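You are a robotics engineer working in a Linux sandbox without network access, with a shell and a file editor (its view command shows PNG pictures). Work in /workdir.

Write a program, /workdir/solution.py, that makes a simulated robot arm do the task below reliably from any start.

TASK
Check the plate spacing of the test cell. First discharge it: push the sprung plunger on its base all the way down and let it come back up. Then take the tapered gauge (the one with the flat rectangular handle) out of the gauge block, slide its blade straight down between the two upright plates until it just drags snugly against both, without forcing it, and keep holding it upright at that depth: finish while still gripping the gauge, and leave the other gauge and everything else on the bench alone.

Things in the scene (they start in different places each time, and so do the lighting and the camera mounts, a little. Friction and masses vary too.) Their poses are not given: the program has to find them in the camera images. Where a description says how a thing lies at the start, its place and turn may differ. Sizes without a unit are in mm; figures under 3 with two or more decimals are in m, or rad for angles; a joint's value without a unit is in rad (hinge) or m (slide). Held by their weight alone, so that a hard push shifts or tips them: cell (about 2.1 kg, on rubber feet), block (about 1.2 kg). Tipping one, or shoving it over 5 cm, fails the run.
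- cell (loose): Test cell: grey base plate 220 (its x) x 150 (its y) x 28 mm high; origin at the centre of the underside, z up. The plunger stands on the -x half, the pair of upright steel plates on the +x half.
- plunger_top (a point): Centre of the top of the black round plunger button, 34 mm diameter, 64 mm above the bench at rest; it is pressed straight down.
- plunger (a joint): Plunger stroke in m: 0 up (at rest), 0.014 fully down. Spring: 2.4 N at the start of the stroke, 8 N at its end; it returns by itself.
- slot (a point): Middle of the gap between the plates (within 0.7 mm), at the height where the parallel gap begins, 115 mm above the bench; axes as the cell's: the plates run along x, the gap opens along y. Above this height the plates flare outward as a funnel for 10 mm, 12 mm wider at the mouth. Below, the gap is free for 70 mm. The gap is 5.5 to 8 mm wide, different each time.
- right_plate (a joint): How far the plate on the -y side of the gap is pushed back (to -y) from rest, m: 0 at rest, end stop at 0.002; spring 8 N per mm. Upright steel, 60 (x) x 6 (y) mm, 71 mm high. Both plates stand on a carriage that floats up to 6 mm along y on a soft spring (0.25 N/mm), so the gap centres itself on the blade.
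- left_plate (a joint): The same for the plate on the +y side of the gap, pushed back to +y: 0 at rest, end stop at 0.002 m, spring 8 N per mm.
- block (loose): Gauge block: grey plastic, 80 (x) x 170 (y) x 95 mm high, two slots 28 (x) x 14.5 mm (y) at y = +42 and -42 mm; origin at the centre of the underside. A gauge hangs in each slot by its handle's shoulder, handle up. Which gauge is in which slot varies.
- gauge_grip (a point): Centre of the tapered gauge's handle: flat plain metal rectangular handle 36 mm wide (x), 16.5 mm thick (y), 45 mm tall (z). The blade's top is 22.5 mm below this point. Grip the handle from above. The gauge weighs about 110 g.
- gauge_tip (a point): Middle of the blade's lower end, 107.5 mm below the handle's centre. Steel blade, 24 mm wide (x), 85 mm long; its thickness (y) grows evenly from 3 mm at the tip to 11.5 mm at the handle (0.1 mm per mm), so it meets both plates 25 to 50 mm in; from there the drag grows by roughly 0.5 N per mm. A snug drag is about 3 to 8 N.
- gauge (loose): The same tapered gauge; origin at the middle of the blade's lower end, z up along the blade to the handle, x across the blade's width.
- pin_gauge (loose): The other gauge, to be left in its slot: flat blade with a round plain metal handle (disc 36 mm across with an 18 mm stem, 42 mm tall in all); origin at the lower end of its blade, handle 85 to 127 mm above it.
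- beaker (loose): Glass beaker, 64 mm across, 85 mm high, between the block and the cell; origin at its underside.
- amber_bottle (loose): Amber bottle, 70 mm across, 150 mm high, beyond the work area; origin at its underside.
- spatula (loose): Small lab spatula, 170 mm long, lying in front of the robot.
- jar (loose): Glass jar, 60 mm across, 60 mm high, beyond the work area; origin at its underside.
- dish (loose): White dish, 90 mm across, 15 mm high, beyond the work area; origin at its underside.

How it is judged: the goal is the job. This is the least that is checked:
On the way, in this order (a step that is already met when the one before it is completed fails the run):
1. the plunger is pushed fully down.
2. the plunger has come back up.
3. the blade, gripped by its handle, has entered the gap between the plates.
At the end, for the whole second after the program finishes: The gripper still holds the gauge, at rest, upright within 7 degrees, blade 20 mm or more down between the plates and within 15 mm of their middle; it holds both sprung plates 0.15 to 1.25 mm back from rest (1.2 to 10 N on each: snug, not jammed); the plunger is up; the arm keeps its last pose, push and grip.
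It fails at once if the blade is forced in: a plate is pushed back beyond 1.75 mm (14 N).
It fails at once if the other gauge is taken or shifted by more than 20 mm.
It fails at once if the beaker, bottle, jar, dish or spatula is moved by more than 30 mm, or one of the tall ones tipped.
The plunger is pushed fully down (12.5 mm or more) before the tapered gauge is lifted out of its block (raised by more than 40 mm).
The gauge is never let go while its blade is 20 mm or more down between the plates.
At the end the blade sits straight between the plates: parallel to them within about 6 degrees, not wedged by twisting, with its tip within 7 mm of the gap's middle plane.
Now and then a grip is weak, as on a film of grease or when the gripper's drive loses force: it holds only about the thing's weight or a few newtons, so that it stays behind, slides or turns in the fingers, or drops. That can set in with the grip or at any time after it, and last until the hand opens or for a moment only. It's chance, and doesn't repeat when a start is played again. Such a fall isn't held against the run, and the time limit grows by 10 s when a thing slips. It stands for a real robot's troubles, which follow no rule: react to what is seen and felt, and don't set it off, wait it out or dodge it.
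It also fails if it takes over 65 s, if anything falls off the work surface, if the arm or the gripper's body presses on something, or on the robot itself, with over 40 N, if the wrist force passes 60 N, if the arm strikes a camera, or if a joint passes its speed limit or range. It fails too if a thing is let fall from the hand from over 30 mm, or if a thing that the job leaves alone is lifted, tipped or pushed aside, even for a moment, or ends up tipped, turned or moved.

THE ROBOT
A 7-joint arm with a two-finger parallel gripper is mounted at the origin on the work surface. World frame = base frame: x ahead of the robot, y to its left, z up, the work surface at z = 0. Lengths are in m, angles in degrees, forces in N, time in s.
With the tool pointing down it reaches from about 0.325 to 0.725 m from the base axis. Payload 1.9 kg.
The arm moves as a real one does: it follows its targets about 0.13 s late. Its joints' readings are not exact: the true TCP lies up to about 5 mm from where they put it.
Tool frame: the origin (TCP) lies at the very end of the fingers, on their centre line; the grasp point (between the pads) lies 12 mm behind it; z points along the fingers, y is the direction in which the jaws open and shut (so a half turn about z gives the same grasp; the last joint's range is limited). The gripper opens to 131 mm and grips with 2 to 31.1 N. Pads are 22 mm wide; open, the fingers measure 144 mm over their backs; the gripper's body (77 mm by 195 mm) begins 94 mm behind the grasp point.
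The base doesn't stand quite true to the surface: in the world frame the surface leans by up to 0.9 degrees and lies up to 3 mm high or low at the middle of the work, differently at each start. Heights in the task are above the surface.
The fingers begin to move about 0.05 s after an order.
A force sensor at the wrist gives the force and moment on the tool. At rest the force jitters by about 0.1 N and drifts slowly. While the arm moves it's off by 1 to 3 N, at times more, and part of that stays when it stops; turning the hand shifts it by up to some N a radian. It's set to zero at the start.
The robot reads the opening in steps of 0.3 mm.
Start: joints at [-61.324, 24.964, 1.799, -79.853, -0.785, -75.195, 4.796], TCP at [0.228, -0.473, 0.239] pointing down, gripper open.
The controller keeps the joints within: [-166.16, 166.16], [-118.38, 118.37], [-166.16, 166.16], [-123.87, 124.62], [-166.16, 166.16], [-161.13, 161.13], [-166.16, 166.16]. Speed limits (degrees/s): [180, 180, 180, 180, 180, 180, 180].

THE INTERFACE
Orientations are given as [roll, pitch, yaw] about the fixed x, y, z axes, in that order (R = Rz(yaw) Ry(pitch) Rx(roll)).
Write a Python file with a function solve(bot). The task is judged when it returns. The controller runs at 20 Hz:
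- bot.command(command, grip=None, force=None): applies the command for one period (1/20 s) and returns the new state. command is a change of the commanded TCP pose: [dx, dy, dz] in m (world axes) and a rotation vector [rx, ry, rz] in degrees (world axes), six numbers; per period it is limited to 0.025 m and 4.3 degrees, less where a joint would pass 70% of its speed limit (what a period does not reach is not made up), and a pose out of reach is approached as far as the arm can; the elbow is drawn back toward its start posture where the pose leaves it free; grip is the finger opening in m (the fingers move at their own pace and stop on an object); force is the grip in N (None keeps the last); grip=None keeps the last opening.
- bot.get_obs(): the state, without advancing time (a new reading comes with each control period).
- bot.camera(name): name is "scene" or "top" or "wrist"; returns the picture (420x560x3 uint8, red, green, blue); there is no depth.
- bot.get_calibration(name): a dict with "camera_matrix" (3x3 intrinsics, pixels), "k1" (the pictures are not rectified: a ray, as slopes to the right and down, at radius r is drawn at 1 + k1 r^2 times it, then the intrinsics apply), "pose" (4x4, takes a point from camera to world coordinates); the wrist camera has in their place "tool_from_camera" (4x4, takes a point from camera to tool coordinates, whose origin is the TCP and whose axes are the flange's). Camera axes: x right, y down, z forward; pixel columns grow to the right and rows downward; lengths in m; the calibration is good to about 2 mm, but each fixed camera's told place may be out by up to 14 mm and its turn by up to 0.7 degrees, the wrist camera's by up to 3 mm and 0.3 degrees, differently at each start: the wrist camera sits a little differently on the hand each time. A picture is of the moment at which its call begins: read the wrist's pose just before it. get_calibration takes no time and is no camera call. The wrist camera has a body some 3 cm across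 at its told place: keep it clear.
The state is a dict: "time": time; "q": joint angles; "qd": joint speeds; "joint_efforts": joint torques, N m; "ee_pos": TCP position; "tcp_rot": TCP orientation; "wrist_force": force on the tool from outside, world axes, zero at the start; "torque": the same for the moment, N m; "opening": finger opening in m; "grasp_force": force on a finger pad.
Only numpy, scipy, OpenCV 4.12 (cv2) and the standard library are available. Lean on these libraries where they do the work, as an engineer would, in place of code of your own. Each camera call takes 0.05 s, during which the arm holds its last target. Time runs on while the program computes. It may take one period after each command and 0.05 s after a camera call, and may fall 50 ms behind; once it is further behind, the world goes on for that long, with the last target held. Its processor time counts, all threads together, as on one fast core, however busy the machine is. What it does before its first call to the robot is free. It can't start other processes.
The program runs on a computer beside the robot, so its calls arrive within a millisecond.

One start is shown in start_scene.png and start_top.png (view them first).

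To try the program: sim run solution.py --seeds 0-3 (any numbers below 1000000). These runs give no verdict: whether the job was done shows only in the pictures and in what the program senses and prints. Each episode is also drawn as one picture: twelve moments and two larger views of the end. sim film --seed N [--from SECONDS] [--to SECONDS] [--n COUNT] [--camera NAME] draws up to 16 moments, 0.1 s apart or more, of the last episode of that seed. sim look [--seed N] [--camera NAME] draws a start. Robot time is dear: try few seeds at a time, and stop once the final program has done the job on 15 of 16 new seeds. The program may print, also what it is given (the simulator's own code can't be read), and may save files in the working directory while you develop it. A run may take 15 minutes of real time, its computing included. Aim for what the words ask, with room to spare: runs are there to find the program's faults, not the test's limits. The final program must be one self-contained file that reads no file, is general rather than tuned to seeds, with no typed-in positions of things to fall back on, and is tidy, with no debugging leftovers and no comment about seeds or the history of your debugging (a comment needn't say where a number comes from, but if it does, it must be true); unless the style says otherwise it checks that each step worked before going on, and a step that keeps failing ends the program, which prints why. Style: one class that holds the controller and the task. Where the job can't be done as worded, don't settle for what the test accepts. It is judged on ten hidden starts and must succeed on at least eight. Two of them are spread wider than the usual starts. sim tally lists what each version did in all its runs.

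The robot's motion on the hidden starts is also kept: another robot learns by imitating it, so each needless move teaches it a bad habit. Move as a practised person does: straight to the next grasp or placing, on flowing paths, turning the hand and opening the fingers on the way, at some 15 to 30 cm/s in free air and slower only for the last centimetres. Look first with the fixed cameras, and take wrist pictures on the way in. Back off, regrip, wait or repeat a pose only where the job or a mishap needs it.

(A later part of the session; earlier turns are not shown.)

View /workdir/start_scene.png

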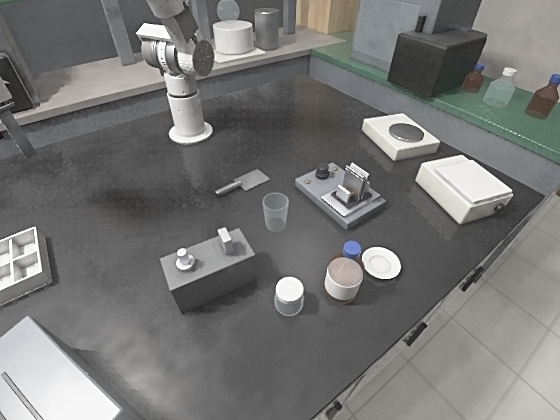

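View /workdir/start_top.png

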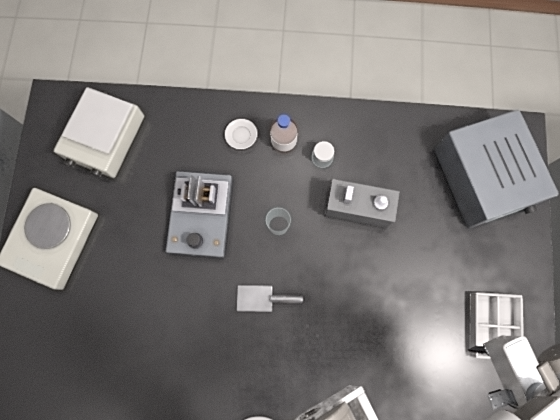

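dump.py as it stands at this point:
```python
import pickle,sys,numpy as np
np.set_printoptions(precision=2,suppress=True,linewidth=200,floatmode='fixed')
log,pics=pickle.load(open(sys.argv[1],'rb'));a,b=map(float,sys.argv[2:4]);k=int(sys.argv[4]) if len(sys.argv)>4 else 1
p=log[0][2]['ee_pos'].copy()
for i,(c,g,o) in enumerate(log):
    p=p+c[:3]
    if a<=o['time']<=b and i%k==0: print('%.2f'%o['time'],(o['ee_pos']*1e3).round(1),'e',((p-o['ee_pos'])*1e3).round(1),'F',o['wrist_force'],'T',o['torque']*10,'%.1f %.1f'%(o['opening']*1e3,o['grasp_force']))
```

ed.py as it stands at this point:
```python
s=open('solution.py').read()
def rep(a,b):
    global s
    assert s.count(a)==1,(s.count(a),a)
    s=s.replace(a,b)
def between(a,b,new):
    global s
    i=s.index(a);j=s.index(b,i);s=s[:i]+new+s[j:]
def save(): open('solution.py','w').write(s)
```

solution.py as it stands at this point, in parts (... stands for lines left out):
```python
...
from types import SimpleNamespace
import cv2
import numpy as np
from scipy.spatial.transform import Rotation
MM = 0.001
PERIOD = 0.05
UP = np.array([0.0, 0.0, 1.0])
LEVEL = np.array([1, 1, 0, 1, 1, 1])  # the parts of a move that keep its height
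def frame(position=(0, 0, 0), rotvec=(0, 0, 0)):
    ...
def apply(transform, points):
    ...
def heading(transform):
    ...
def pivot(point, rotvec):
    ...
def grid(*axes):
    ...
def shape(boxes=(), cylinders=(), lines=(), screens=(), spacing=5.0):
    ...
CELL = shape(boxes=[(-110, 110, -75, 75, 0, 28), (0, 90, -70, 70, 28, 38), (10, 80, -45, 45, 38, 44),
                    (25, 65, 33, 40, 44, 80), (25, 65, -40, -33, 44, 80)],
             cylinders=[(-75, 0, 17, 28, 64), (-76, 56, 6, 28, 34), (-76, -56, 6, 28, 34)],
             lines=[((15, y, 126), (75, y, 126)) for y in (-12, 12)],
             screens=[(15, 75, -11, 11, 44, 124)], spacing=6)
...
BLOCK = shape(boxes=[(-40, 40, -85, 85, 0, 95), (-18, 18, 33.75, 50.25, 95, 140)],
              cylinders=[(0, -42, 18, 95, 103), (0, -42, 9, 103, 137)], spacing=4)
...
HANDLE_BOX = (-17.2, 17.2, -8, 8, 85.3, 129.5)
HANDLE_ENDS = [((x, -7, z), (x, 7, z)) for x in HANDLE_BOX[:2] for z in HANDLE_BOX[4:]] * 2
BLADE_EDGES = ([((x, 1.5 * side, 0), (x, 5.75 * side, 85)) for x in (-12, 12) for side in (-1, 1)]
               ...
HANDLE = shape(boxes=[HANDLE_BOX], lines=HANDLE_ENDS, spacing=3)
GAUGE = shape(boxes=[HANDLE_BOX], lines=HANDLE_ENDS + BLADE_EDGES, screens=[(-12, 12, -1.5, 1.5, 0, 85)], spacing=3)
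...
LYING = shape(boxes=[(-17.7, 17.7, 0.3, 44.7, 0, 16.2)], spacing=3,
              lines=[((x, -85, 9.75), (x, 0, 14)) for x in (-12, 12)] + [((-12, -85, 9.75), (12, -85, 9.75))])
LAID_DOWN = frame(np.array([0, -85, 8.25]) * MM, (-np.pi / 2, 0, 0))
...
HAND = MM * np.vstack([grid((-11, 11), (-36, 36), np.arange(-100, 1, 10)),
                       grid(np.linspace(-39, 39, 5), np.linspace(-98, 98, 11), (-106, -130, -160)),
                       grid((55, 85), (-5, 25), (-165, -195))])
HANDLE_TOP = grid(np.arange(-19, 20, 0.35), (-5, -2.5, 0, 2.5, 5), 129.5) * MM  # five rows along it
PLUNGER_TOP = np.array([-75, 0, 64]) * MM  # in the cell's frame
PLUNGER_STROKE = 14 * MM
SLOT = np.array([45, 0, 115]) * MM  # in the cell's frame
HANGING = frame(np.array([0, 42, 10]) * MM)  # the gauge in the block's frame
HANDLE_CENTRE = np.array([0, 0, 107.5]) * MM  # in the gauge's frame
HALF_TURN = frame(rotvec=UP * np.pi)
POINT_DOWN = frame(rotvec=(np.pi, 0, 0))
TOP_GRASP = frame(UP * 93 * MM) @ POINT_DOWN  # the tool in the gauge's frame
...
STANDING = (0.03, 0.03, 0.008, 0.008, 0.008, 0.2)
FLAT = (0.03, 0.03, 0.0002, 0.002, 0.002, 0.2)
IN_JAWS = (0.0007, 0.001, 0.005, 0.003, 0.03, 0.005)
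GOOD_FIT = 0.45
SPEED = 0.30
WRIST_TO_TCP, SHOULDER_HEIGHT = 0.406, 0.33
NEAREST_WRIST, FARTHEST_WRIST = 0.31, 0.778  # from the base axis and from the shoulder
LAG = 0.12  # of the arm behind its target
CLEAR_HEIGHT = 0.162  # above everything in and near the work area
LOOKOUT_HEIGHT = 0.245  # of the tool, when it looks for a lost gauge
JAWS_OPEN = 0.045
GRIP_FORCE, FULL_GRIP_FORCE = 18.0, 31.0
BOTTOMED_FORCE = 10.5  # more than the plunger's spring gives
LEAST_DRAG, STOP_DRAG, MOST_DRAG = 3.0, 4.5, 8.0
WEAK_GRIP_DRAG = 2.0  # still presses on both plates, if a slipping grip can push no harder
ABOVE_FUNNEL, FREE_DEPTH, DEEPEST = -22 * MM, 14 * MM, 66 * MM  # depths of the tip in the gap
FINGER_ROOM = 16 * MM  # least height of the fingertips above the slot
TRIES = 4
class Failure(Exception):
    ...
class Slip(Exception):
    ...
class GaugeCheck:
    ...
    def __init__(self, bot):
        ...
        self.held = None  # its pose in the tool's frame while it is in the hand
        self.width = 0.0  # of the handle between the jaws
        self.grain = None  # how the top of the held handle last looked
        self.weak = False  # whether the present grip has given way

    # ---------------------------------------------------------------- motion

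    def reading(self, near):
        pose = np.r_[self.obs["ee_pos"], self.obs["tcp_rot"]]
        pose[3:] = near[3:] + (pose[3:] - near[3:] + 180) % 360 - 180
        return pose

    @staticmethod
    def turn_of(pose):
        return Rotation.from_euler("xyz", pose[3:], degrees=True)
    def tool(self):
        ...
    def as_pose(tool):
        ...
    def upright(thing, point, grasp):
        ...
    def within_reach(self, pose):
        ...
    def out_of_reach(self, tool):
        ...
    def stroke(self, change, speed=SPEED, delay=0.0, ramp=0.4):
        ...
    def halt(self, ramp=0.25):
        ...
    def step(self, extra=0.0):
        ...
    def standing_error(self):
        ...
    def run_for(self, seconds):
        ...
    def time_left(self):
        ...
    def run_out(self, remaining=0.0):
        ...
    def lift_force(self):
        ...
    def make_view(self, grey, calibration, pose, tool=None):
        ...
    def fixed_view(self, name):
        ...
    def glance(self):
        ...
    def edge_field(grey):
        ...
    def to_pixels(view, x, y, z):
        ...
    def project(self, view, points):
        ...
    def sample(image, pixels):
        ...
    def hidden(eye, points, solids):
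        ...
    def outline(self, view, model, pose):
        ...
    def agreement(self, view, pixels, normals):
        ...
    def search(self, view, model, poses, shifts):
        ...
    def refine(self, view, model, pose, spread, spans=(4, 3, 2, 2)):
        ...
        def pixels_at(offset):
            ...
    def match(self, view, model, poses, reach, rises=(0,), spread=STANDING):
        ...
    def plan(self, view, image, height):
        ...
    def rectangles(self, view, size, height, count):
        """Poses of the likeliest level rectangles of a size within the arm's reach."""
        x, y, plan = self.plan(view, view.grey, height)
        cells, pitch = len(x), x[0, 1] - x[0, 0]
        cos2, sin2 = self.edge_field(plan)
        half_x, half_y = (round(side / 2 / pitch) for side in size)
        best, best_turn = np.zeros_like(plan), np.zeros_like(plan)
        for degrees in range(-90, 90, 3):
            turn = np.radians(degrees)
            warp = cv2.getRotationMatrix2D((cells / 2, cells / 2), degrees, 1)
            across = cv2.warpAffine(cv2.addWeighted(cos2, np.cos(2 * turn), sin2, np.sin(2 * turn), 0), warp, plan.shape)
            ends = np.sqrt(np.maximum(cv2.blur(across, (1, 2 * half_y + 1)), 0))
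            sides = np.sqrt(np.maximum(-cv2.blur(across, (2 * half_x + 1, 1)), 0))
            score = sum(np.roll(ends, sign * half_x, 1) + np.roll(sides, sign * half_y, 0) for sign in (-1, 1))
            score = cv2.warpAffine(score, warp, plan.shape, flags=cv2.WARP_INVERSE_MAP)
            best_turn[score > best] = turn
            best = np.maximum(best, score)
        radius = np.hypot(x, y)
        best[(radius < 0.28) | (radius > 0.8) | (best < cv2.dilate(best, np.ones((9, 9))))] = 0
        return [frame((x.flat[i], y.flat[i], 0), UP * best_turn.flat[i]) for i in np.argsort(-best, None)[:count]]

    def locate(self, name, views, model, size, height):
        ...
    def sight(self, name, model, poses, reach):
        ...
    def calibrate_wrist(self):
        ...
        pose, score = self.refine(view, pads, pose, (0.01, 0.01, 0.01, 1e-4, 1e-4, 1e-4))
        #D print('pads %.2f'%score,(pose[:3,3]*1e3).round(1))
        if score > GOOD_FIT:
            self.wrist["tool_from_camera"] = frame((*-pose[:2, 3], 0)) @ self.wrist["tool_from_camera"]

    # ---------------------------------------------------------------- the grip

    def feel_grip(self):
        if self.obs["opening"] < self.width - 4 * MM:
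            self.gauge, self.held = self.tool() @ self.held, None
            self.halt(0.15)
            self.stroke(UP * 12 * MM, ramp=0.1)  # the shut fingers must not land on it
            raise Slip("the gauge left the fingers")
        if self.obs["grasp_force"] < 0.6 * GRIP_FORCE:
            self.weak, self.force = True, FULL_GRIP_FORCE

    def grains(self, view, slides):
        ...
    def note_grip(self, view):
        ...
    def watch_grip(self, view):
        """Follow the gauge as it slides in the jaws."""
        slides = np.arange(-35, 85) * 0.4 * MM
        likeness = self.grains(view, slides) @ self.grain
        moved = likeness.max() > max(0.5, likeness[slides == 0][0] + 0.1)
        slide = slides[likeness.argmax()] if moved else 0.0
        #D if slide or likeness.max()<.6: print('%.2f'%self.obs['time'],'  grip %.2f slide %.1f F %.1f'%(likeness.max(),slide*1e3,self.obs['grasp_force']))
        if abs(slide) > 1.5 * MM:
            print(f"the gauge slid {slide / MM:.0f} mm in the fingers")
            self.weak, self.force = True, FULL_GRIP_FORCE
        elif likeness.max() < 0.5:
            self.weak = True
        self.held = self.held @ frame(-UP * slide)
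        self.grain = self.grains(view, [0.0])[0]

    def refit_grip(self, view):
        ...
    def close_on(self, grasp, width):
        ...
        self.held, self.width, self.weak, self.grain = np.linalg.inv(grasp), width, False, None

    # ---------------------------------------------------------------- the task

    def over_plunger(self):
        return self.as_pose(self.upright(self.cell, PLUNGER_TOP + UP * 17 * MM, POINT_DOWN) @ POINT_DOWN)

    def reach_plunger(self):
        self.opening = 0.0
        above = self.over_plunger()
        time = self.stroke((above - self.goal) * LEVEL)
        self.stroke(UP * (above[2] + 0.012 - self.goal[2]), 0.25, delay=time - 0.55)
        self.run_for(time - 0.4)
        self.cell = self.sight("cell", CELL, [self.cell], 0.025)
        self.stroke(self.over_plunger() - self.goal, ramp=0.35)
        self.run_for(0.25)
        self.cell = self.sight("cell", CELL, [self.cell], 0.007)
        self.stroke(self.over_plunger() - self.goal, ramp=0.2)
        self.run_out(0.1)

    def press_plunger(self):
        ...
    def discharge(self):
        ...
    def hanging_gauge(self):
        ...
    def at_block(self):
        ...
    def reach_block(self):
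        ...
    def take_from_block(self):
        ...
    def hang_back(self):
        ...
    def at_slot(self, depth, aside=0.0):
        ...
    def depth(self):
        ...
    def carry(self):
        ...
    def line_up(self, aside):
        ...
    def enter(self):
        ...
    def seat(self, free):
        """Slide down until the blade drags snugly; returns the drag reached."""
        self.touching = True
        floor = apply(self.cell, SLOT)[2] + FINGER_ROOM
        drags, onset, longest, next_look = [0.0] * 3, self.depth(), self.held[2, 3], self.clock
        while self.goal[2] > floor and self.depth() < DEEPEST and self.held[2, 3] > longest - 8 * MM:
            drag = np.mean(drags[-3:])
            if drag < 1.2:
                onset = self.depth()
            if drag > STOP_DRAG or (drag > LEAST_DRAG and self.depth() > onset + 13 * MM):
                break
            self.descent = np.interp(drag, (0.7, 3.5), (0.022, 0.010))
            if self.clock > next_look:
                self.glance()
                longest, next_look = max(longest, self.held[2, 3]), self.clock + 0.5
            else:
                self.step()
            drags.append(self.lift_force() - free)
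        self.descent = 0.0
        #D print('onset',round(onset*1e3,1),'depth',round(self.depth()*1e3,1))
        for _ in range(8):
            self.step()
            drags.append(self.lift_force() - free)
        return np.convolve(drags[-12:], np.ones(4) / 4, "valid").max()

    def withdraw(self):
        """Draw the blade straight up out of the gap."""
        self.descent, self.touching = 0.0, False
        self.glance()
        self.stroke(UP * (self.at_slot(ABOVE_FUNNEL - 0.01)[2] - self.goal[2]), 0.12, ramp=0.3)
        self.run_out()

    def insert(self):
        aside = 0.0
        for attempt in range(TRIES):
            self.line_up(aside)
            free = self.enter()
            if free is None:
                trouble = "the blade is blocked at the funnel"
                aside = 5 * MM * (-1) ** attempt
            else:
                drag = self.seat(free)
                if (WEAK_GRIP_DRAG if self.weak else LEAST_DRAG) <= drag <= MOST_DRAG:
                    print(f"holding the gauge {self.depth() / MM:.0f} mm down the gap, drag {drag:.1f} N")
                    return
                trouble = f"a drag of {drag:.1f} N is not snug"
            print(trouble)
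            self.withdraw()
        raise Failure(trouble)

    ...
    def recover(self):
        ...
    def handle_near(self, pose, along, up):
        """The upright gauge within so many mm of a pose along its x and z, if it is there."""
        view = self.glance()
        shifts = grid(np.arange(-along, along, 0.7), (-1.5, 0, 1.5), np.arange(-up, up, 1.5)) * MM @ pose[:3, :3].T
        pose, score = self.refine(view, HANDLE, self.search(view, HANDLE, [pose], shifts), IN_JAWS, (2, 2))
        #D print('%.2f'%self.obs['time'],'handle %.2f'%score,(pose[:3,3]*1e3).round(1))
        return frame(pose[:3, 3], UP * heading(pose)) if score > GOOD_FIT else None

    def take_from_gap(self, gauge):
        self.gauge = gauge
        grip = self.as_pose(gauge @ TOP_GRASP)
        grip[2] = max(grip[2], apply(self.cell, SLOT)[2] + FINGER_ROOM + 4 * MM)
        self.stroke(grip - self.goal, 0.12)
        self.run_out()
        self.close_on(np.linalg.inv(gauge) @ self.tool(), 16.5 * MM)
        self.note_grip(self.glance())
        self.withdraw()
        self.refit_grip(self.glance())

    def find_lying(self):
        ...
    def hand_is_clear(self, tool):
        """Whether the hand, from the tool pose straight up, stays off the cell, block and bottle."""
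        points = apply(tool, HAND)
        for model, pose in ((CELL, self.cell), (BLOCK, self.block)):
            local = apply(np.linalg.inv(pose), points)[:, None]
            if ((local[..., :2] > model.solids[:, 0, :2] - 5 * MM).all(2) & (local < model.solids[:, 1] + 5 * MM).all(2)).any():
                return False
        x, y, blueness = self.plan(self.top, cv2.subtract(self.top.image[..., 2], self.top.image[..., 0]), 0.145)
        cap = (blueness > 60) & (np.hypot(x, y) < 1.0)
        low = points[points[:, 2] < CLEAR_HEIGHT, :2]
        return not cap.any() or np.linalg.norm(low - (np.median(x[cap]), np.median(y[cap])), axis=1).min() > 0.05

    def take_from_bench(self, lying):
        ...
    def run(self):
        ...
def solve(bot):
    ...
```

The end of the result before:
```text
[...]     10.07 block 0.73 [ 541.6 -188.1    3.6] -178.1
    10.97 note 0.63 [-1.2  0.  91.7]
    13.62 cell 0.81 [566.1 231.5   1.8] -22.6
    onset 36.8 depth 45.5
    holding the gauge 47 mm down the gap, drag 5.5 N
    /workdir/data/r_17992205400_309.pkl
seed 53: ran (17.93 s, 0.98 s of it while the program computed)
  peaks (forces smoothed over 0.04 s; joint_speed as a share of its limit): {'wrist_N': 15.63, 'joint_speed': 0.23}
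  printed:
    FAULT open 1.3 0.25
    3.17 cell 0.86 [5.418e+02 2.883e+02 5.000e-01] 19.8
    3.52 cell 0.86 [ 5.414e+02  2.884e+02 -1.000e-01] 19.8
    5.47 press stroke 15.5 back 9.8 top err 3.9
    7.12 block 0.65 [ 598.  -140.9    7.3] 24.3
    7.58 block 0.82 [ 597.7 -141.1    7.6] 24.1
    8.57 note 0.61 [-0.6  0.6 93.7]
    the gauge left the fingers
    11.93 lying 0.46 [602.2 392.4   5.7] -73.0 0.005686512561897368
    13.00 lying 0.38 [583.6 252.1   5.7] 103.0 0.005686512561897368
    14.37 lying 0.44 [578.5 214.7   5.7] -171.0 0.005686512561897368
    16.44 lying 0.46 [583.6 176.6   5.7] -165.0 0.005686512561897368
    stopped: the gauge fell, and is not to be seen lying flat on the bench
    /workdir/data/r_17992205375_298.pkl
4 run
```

```bash
cd /workdir; python3 dump.py data/r_17992205533_224.pkl 10.2 13 ; python3 -c "
import cv2,numpy as np,pickle,glob
l,p=pickle.load(open('data/r_17992205375_298.pkl','rb'));a=np.hstack([p[i][3][...,::-1] for i in (-4,-3,-2)])
l,p=pickle.load(open('data/r_17992205533_224.pkl','rb'));print([round(x[1]['time'],2) for x in p]);b=np.hstack([cv2.resize(x[3][170:390,200:310,::-1],(210,420)) for x in p[-8:]])
cv2.imwrite('m.png',np.vstack([a,b]))"
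```

View /workdir/m.png

```text
10.22 [613.70  73.80 209.30] e [-0.20  2.70 -7.20] F [ 0.02 -0.07 -0.11] T [-0.09 -0.27 -0.02] 16.4 31.0
10.27 [613.70  73.70 207.30] e [-0.20  2.80 -7.10] F [-0.06  0.31 -0.51] T [-0.06 -0.20 -0.03] 16.4 31.0
10.32 [613.60  73.70 205.30] e [-0.20  2.70 -7.10] F [ 0.26  0.48 -0.56] T [-0.01 -0.24  0.00] 16.4 31.0
10.37 [613.60  73.70 203.30] e [-0.20  2.80 -7.10] F [ 0.43  0.36 -0.61] T [-0.11 -0.12 -0.06] 16.4 31.0
10.42 [613.60  73.70 201.30] e [-0.20  2.70 -7.10] F [ 0.17  0.10 -0.39] T [-0.13 -0.18  0.13] 16.4 31.0
10.47 [613.60  73.70 199.30] e [-0.20  2.80 -7.10] F [ 0.07  0.07 -0.58] T [-0.18 -0.17  0.09] 16.4 31.0
10.52 [613.60  73.70 197.30] e [-0.20  2.80 -7.10] F [-0.44  0.16 -0.53] T [-0.08 -0.20 -0.01] 16.4 31.0
10.57 [613.60  73.70 195.30] e [-0.20  2.80 -7.10] F [ 0.06  0.16 -0.61] T [-0.03 -0.08  0.13] 16.4 31.0
10.62 [613.60  73.70 193.30] e [-0.20  2.80 -7.10] F [-0.31  0.24 -0.28] T [-0.05 -0.36  0.05] 16.4 31.0
10.67 [613.60  73.70 191.30] e [-0.20  2.80 -7.10] F [-0.08  0.68 -0.49] T [-0.07 -0.04  0.14] 16.4 31.0
10.72 [613.60  73.60 189.30] e [-0.20  2.80 -6.20] F [ 0.11  0.68 -0.22] T [-0.32 -0.27  0.13] 16.4 31.0
10.77 [613.70  73.60 187.60] e [-0.20  2.80 -6.20] F [-0.06  0.58  0.49] T [-0.28 -0.27  0.05] 17.0 0.0
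10.87 [613.80  73.60 185.10] e [-0.30  2.80 -5.40] F [ 0.07  0.17 -0.02] T [-0.18 -0.14  0.06] 17.5 0.0
10.92 [613.80  73.60 184.00] e [-0.30  2.80 -5.40] F [0.65 0.08 0.60] T [-0.02 -0.18  0.10] 17.5 0.0
10.97 [613.80  73.60 183.00] e [-0.40  2.80 -5.40] F [ 0.06  0.22 -0.08] T [ 0.09 -0.12  0.11] 17.5 0.0
11.02 [613.80  73.50 182.10] e [-0.40  2.90 -5.60] F [ 0.06 -0.03  3.07] T [0.16 1.12 0.13] 16.4 31.0
11.07 [613.90  73.50 181.80] e [-0.50  2.90 -6.10] F [-0.47  0.49  3.63] T [0.43 2.09 0.16] 16.4 31.0
11.12 [614.10  73.60 180.90] e [-0.60  2.80 -5.90] F [-0.45  0.03  3.98] T [-0.43  1.25  0.10] 16.4 31.0
11.17 [614.20  73.70 179.70] e [-0.80  2.70 -5.20] F [0.05 0.10 4.14] T [0.67 1.02 0.05] 16.4 31.0
11.22 [614.20  73.60 178.60] e [-0.80  2.80 -4.60] F [-0.19  0.47  2.34] T [-0.38 -0.19  0.17] 16.4 19.6
11.27 [613.90  73.60 177.20] e [-0.50  2.80 -3.70] F [0.22 0.26 2.12] T [-0.49 -0.48  0.06] 16.4 17.3
11.32 [613.70  73.70 176.20] e [-0.20  2.80 -3.30] F [-0.18  0.16  1.92] T [-0.55 -0.62 -0.02] 16.4 17.0
11.37 [613.70  73.60 175.80] e [-0.20  2.80 -3.90] F [ 0.03 -0.17  1.90] T [-0.36 -0.41  0.06] 16.4 17.0
11.47 [613.60  73.70 174.70] e [-0.20  2.80 -3.80] F [-0.03 -0.16  2.04] T [-0.57 -0.31  0.14] 16.4 17.0
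11.52 [613.60  73.70 174.10] e [-0.10  2.70 -3.90] F [-0.18 -0.38  2.25] T [-0.11 -0.29  0.02] 16.4 17.0
11.57 [613.60  73.70 173.50] e [-0.10  2.70 -4.00] F [-0.26 -0.03  2.14] T [-0.22 -0.31  0.10] 16.4 17.0
11.62 [613.60  73.70 172.70] e [-0.10  2.70 -3.90] F [0.08 0.19 2.04] T [-0.44 -0.25  0.07] 16.4 17.0
11.67 [613.50  73.70 172.00] e [-0.10  2.70 -3.90] F [-0.40 -0.06  1.92] T [-0.29 -0.26  0.05] 16.4 17.0
11.72 [613.50  73.70 171.30] e [-0.10  2.70 -3.90] F [-0.26 -0.28  1.84] T [-0.36 -0.05  0.00] 16.4 17.0
11.77 [613.50  73.70 170.60] e [-0.10  2.70 -3.90] F [-0.25  0.02  1.84] T [-0.35 -0.08 -0.01] 16.4 17.0
11.82 [613.50  73.70 169.90] e [-0.10  2.70 -4.00] F [-0.19 -0.11  1.51] T [-0.25 -0.03 -0.04] 16.4 17.0
11.87 [613.50  73.70 169.20] e [-0.10  2.70 -4.00] F [ 0.03 -0.04  1.88] T [-0.24  0.03  0.02] 16.4 17.0
11.92 [613.60  73.70 168.50] e [-0.10  2.70 -4.10] F [-0.11  0.14  2.11] T [-0.25 -0.07  0.17] 16.4 17.0
11.97 [613.50  73.60 167.70] e [-0.10  2.80 -4.40] F [0.02 0.19 2.34] T [-0.38  0.06  0.11] 16.4 17.0
12.07 [613.50  73.60 166.10] e [-0.10  2.80 -2.80] F [ 0.02 -0.14  2.53] T [-0.27 -0.16  0.13] 16.4 17.0
12.12 [613.50  73.60 165.70] e [-0.00  2.80 -2.30] F [ 0.02 -0.19  2.00] T [-0.14 -0.17  0.13] 16.4 17.0
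12.17 [613.50  73.60 165.60] e [-0.00  2.80 -2.20] F [ 0.12 -0.10  1.90] T [-0.25  0.02 -0.00] 16.4 17.0
12.22 [613.50  73.60 165.60] e [-0.00  2.80 -2.20] F [ 0.05 -0.10  1.97] T [-0.31  0.16  0.10] 16.4 17.0
12.27 [613.50  73.60 165.50] e [-0.10  2.80 -2.20] F [ 0.11 -0.10  2.12] T [-0.21  0.12  0.03] 16.4 17.0
12.32 [613.60  73.60 165.50] e [-0.10  2.80 -2.20] F [ 0.17 -0.12  1.88] T [-0.13  0.17  0.11] 16.4 17.0
12.37 [613.60  73.60 165.50] e [-0.10  2.80 -2.10] F [ 0.14 -0.07  1.92] T [-0.04  0.13  0.04] 16.4 17.0
12.42 [613.60  73.60 165.50] e [-0.10  2.80 -2.10] F [ 0.12 -0.19  1.95] T [-0.15  0.21 -0.03] 16.4 17.0
[0.0, 0.05, 0.1, 2.72, 3.07, 5.97, 6.42, 7.47, 7.72, 7.97, 8.57, 8.77, 8.87, 9.42, 10.77, 11.37, 11.97]
```

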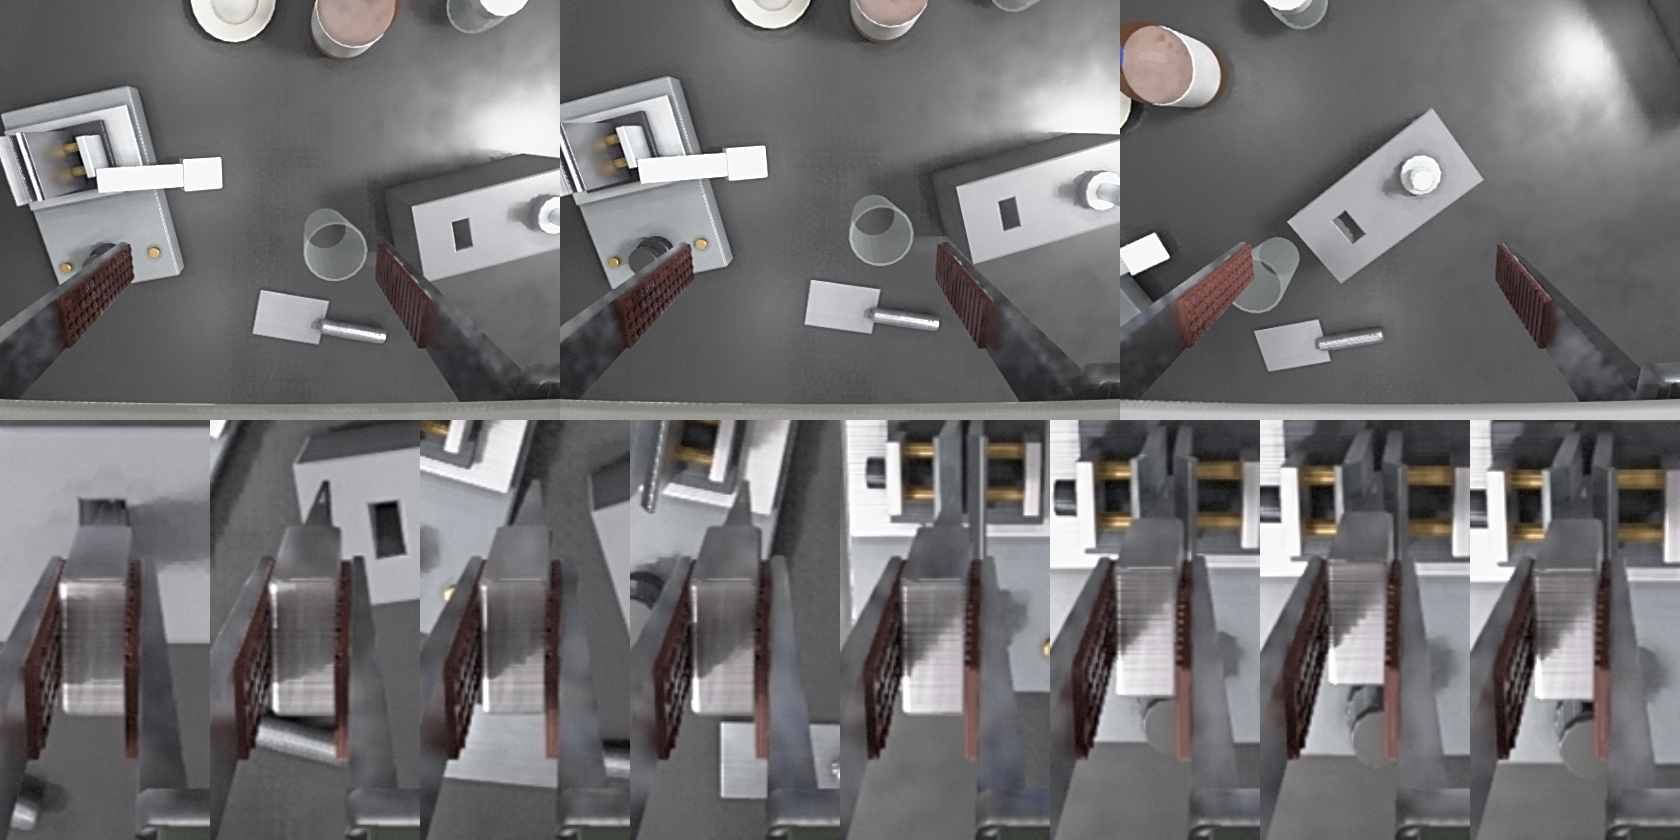

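```bash
cd /workdir; python3 - <<'E'
from ed import *
rep("max(0.5, likeness[slides == 0][0] + 0.1)","max(0.68, likeness[slides == 0][0] + 0.1)")
rep("np.convolve(drags[-12:],","np.convolve(drags,")
rep("returns the drag reached","returns the greatest drag reached")
rep('''            across = cv2.warpAffine(cv2.addWeighted(cos2, np.cos(2 * turn), sin2, np.sin(2 * turn), 0), warp, plan.shape)
''','''            across = cv2.addWeighted(cos2, np.cos(2 * turn), sin2, np.sin(2 * turn), 0)
            across = cv2.warpAffine(across, warp, plan.shape)
''')
rep('''            if ((local[..., :2] > model.solids[:, 0, :2] - 5 * MM).all(2) & (local < model.solids[:, 1] + 5 * MM).all(2)).any():
''','''            low, high = model.solids[:, 0] - 5 * MM, model.solids[:, 1] + 5 * MM
            if ((local > low)[..., :2].all(2) & (local < high).all(2)).any():
''')
rep("        cap = (blueness > 60) & (np.hypot(x, y) < 1.0)\n","        cap = (blueness > 60) & (np.hypot(x, y) < 1.0)  # the bottle shows by its blue cap\n")
rep("low = points[points[:, 2] < CLEAR_HEIGHT, :2]","lower = points[points[:, 2] < CLEAR_HEIGHT, :2]");rep("norm(low - (np","norm(lower - (np")
rep("        elif likeness.max() < 0.5:\n","        elif likeness.max() < 0.5:  # it may have turned\n")
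rep("    def reach_plunger(self):\n",'    def reach_plunger(self):\n        """Swoop down to just above the plunger with the fingers shut, correcting by sight."""\n')
rep("    def insert(self):\n",'    def insert(self):\n        """Put the blade in until it is snug, drawing it out for another try if that fails."""\n')
rep("    def take_from_gap(self, gauge):\n",'    def take_from_gap(self, gauge):\n        """Grip the gauge that fell between the plates and draw it out, to be put in by feel."""\n')
rep("    def feel_grip(self):\n",'    def feel_grip(self):\n        """Notice a lost gauge by the opening, and a weak grip by the pad force."""\n')
rep("    def reading(self, near):\n",'    def reading(self, near):\n        """The measured tool pose, with its angles unwrapped toward those of another pose."""\n')
save()
E
cp solution.py solution_dbg.py.txt; sed -i '/^ *#D /d' solution.py; awk 'length>120{print FNR": "length}' solution.py; wc -l solution.py; sim run solution.py --seeds 1000-1007 | grep -v drawn
```

```text
875 solution.py
seed 1000: ran (17.08 s, 0.33 s of it while the program computed)
  peaks (forces smoothed over 0.04 s; joint_speed as a share of its limit): {'wrist_N': 13.32, 'joint_speed': 0.47}
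  printed:
    holding the gauge 54 mm down the gap, drag 5.7 N
seed 1001: ran (15.06 s, 0.66 s of it while the program computed)
  peaks (forces smoothed over 0.04 s; joint_speed as a share of its limit): {'wrist_N': 12.32, 'joint_speed': 0.32}
  printed:
    holding the gauge 57 mm down the gap, drag 5.8 N
seed 1002: ran (16.62 s, 0.32 s of it while the program computed)
  peaks (forces smoothed over 0.04 s; joint_speed as a share of its limit): {'wrist_N': 14.46, 'joint_speed': 0.23}
  printed:
    holding the gauge 57 mm down the gap, drag 6.0 N
seed 1003: ran (15.39 s, 0.34 s of it while the program computed)
  peaks (forces smoothed over 0.04 s; joint_speed as a share of its limit): {'wrist_N': 14.77, 'joint_speed': 0.24}
  printed:
    holding the gauge 48 mm down the gap, drag 5.9 N
seed 1004: ran (15.22 s, 0.28 s of it while the program computed)
  peaks (forces smoothed over 0.04 s; joint_speed as a share of its limit): {'wrist_N': 16.26, 'joint_speed': 0.25}
  printed:
    holding the gauge 54 mm down the gap, drag 5.6 N
seed 1005: ran (14.94 s, 0.29 s of it while the program computed)
  peaks (forces smoothed over 0.04 s; joint_speed as a share of its limit): {'wrist_N': 15.08, 'joint_speed': 0.26}
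  printed:
    holding the gauge 37 mm down the gap, drag 6.0 N
seed 1006: ran (16.14 s, 0.29 s of it while the program computed)
  peaks (forces smoothed over 0.04 s; joint_speed as a share of its limit): {'wrist_N': 13.37, 'joint_speed': 0.24}
  printed:
    holding the gauge 58 mm down the gap, drag 5.5 N
seed 1007: ran (15.47 s, 0.33 s of it while the program computed)
  peaks (forces smoothed over 0.04 s; joint_speed as a share of its limit): {'wrist_N': 14.38, 'joint_speed': 0.36}
  printed:
    holding the gauge 41 mm down the gap, drag 6.1 N
8 run
```

```bash
cd /workdir; sim run solution.py --seeds 1008-1015 | grep -v drawn; python3 -c "
import cv2,numpy as np,glob,os
T=[]
for s in range(1000,1016):
    f=max(glob.glob(f'pics/film_*_{s}.png'),key=os.path.getmtime);im=cv2.imread(f)[675:];T.append(np.hstack([im[60:400,170:390],cv2.resize(im[60:400,700:1100],(400,340))]))
cv2.imwrite('m.png',np.vstack([np.hstack(T[i*3:i*3+3]+[T[0]*0]*(3-len(T[i*3:i*3+3]))) for i in range(6)]))"; sim film --seed 1012 --n 16; cp pics/$(ls -t pics|head -1) m2.png
```

View /workdir/m.png

View /workdir/m2.png

```text
seed 1008: ran (17.36 s, 0.31 s of it while the program computed)
  peaks (forces smoothed over 0.04 s; joint_speed as a share of its limit): {'wrist_N': 15.13, 'joint_speed': 0.29}
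  printed:
    holding the gauge 46 mm down the gap, drag 5.4 N
seed 1009: ran (14.57 s, 0.33 s of it while the program computed)
  peaks (forces smoothed over 0.04 s; joint_speed as a share of its limit): {'wrist_N': 14.36, 'joint_speed': 0.26}
  printed:
    holding the gauge 45 mm down the gap, drag 5.9 N
seed 1010: ran (14.73 s, 0.38 s of it while the program computed)
  peaks (forces smoothed over 0.04 s; joint_speed as a share of its limit): {'wrist_N': 12.69, 'joint_speed': 0.22}
  printed:
    holding the gauge 34 mm down the gap, drag 5.9 N
seed 1011: ran (16.99 s, 0.39 s of it while the program computed)
  peaks (forces smoothed over 0.04 s; joint_speed as a share of its limit): {'wrist_N': 13.58, 'joint_speed': 0.35}
  printed:
    the gauge slid 4 mm in the fingers
    holding the gauge 40 mm down the gap, drag 6.0 N
seed 1012: ran (16.59 s, 0.29 s of it while the program computed)
  peaks (forces smoothed over 0.04 s; joint_speed as a share of its limit): {'wrist_N': 15.6, 'joint_speed': 0.33}
  printed:
    the gauge slid 4 mm in the fingers
    the grip is weak
    holding the gauge 41 mm down the gap, drag 5.8 N
seed 1013: ran (15.41 s, 0.31 s of it while the program computed)
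  peaks (forces smoothed over 0.04 s; joint_speed as a share of its limit): {'wrist_N': 15.25, 'joint_speed': 0.24}
  printed:
    holding the gauge 49 mm down the gap, drag 6.0 N
seed 1014: ran (16.08 s, 0.28 s of it while the program computed)
  peaks (forces smoothed over 0.04 s; joint_speed as a share of its limit): {'wrist_N': 13.47, 'joint_speed': 0.24}
  printed:
    holding the gauge 59 mm down the gap, drag 5.7 N
seed 1015: ran (17.21 s, 0.16 s of it while the program computed)
  peaks (forces smoothed over 0.04 s; joint_speed as a share of its limit): {'wrist_N': 15.45, 'joint_speed': 0.37}
  printed:
    the gauge slid 5 mm in the fingers
    the grip is weak
    holding the gauge 37 mm down the gap, drag 5.3 N
8 run
picture: /workdir/pics/part_1_1012.png
```

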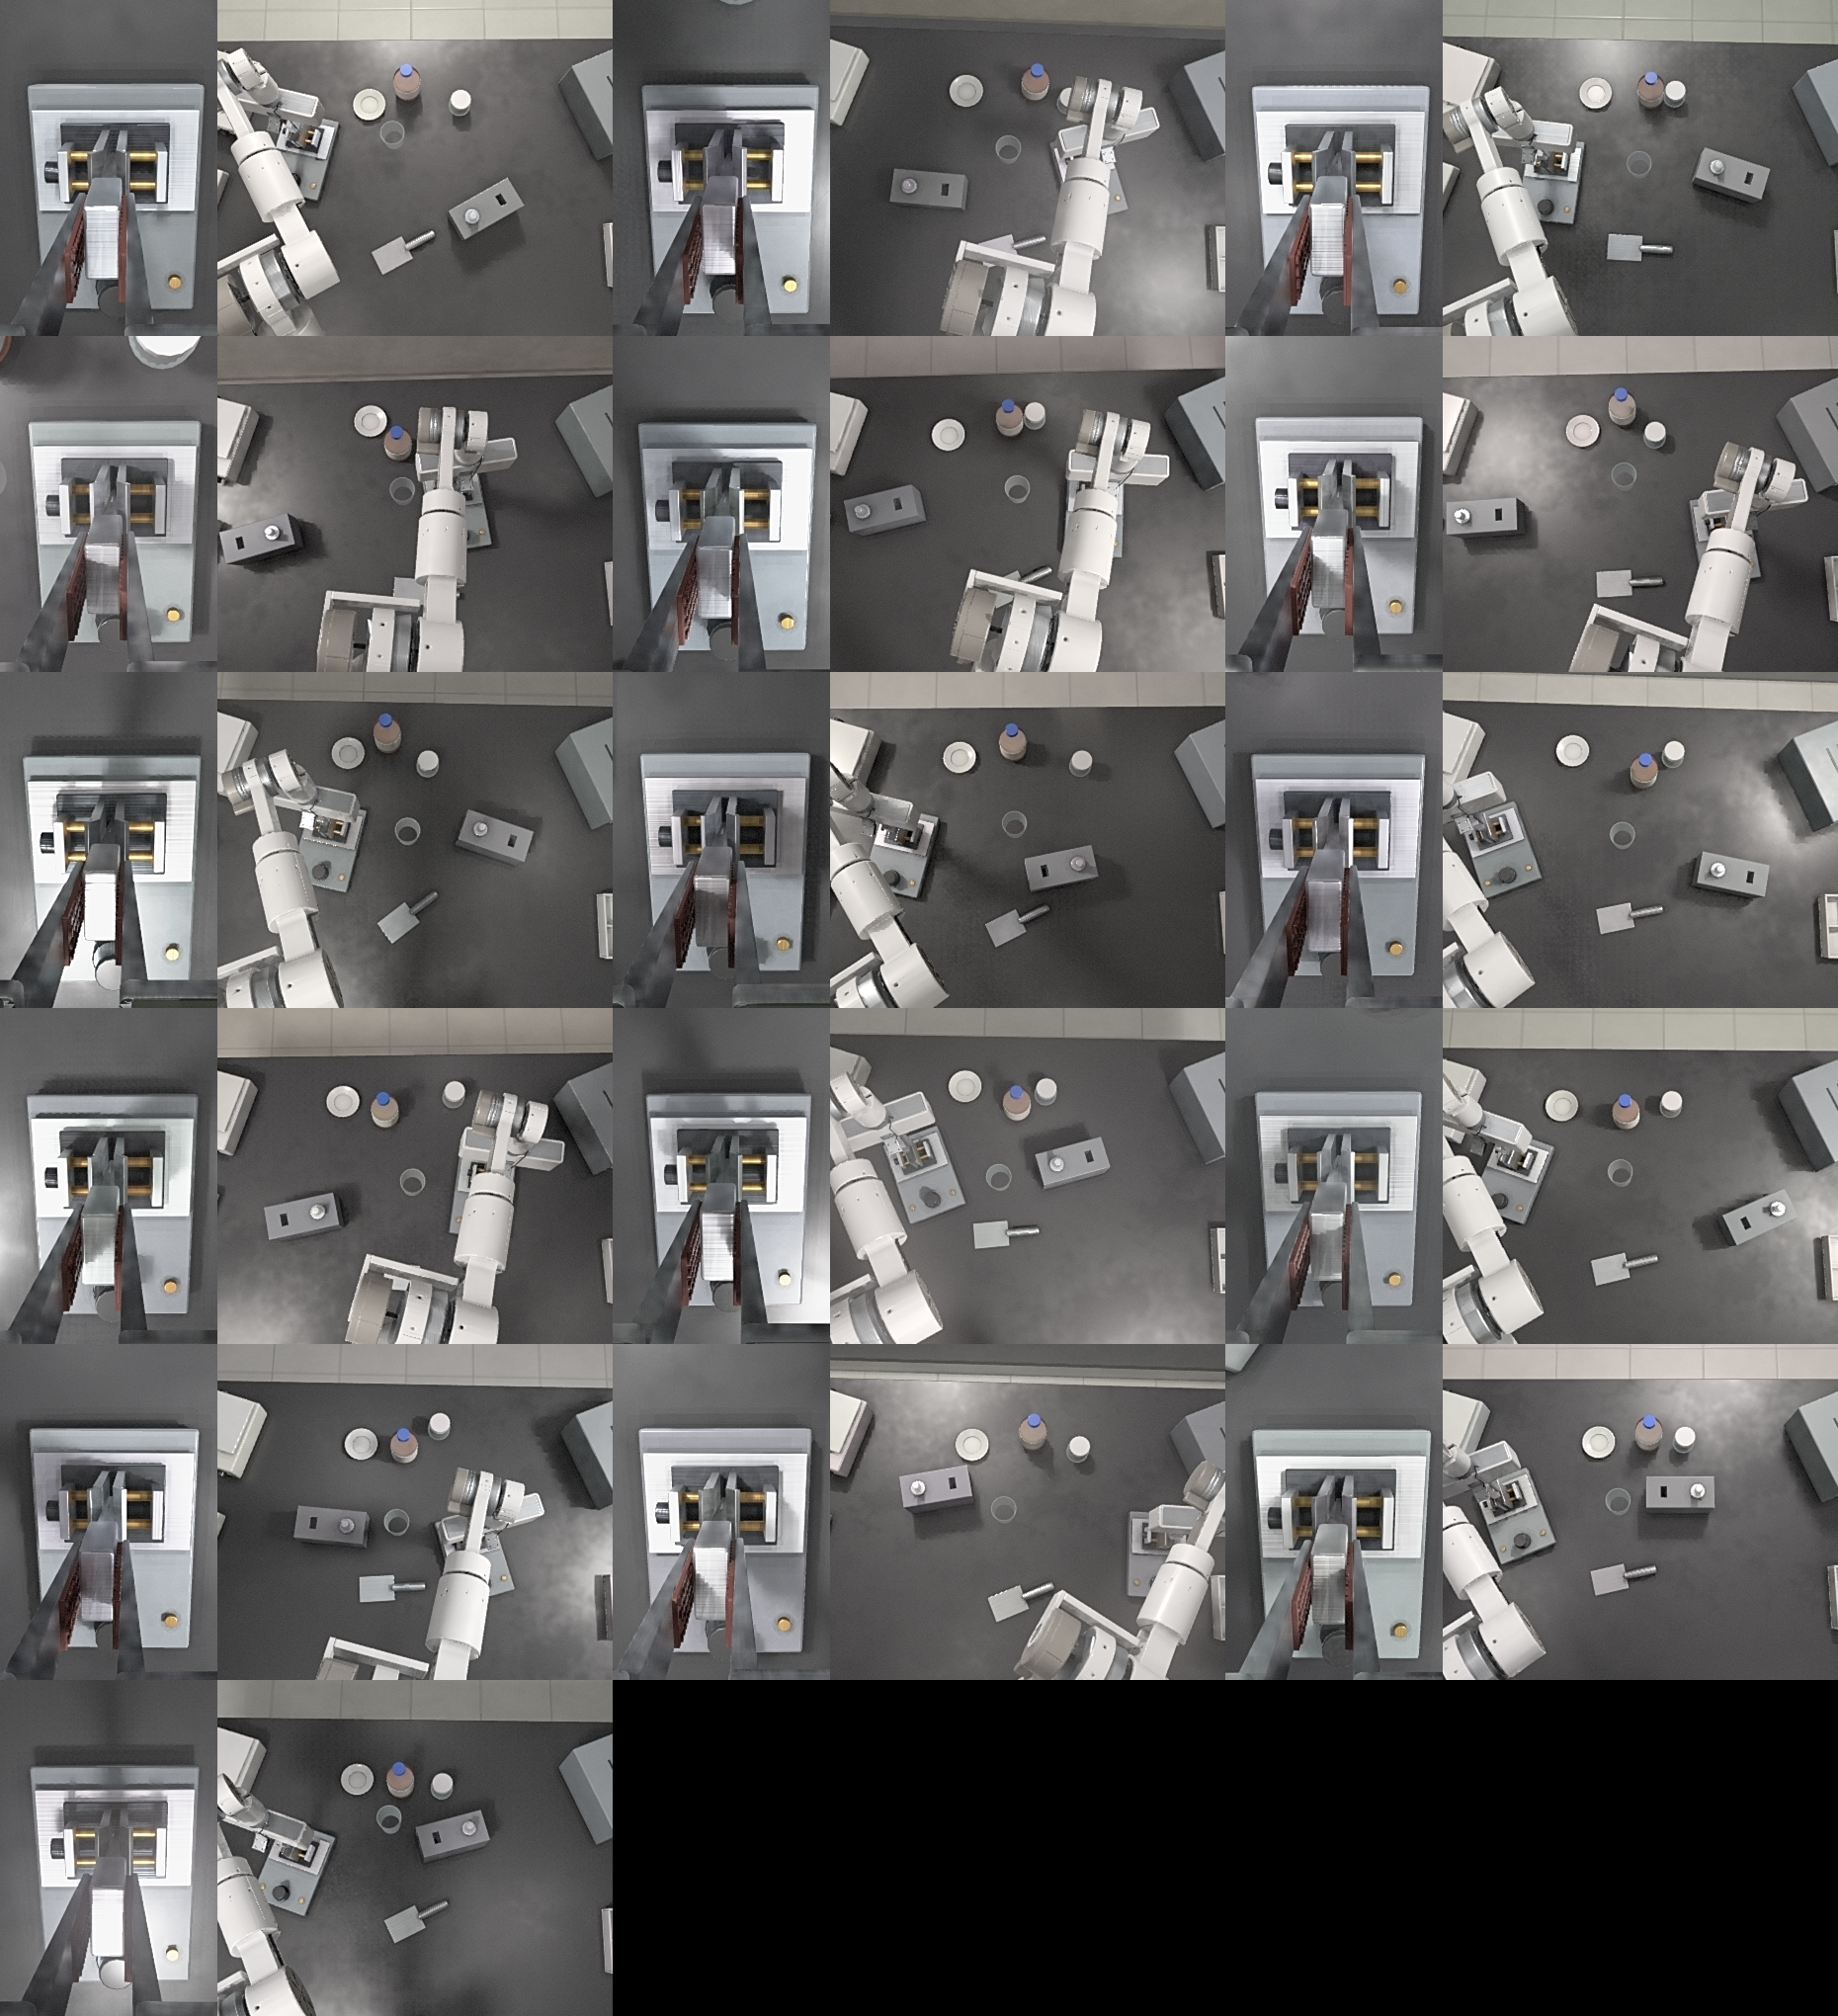

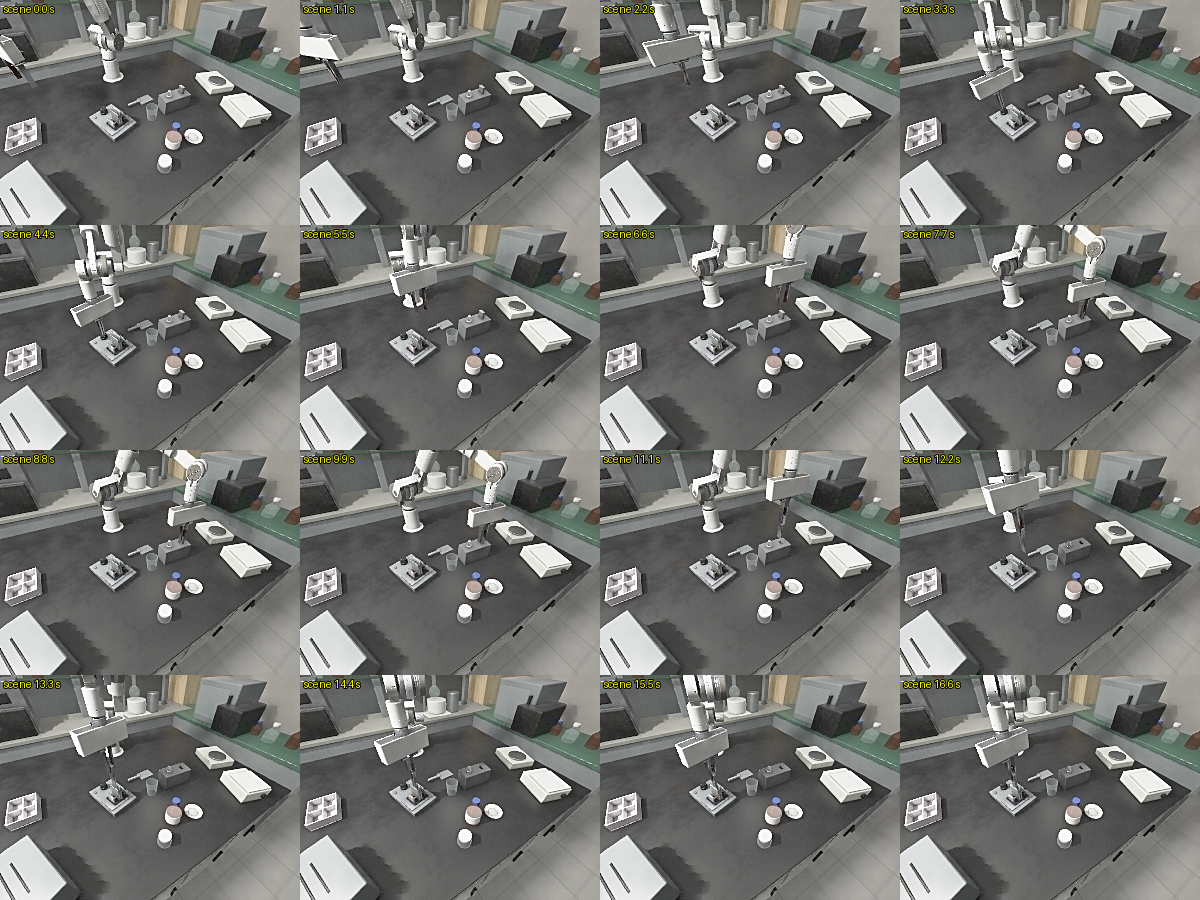

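```bash
cd /workdir; grep -n "#D\|pickle\|open(\|seed" solution.py; sim tally solution.py | tail -8
```

```text
version 5, dev.py: 3 runs, on seeds 3,9,11; peak wrist force 44 N, highest fall 1 mm, largest shift of a thing to be left alone 12 mm
version 6, dev.py: 6 runs, on seeds 4-5,9,11-12,21; peak wrist force 16 N, highest fall 0 mm, largest shift of a thing to be left alone 0 mm
version 7, dev.py: 6 runs, on seeds 30-35; peak wrist force 16 N, highest fall 141 mm, largest shift of a thing to be left alone 1 mm
version 8, dev.py: 6 runs, on seeds 31,35-39; peak wrist force 42 N, highest fall 132 mm, largest shift of a thing to be left alone 0 mm
version 9, dev.py: 5 runs, on seeds 35,40-43; peak wrist force 17 N, highest fall 142 mm, largest shift of a thing to be left alone 2 mm
version 10, dev.py: 8 runs, on seeds 19,34,44-49; peak wrist force 16 N, highest fall 0 mm, largest shift of a thing to be left alone 0 mm
version 11, dev.py: 4 runs, on seeds 50-53; peak wrist force 16 N, highest fall 48 mm, largest shift of a thing to be left alone 0 mm
version 12, solution.py as it stands: 16 runs, on seeds 1000-1015; peak wrist force 16 N, highest fall 0 mm, largest shift of a thing to be left alone 0 mm
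```

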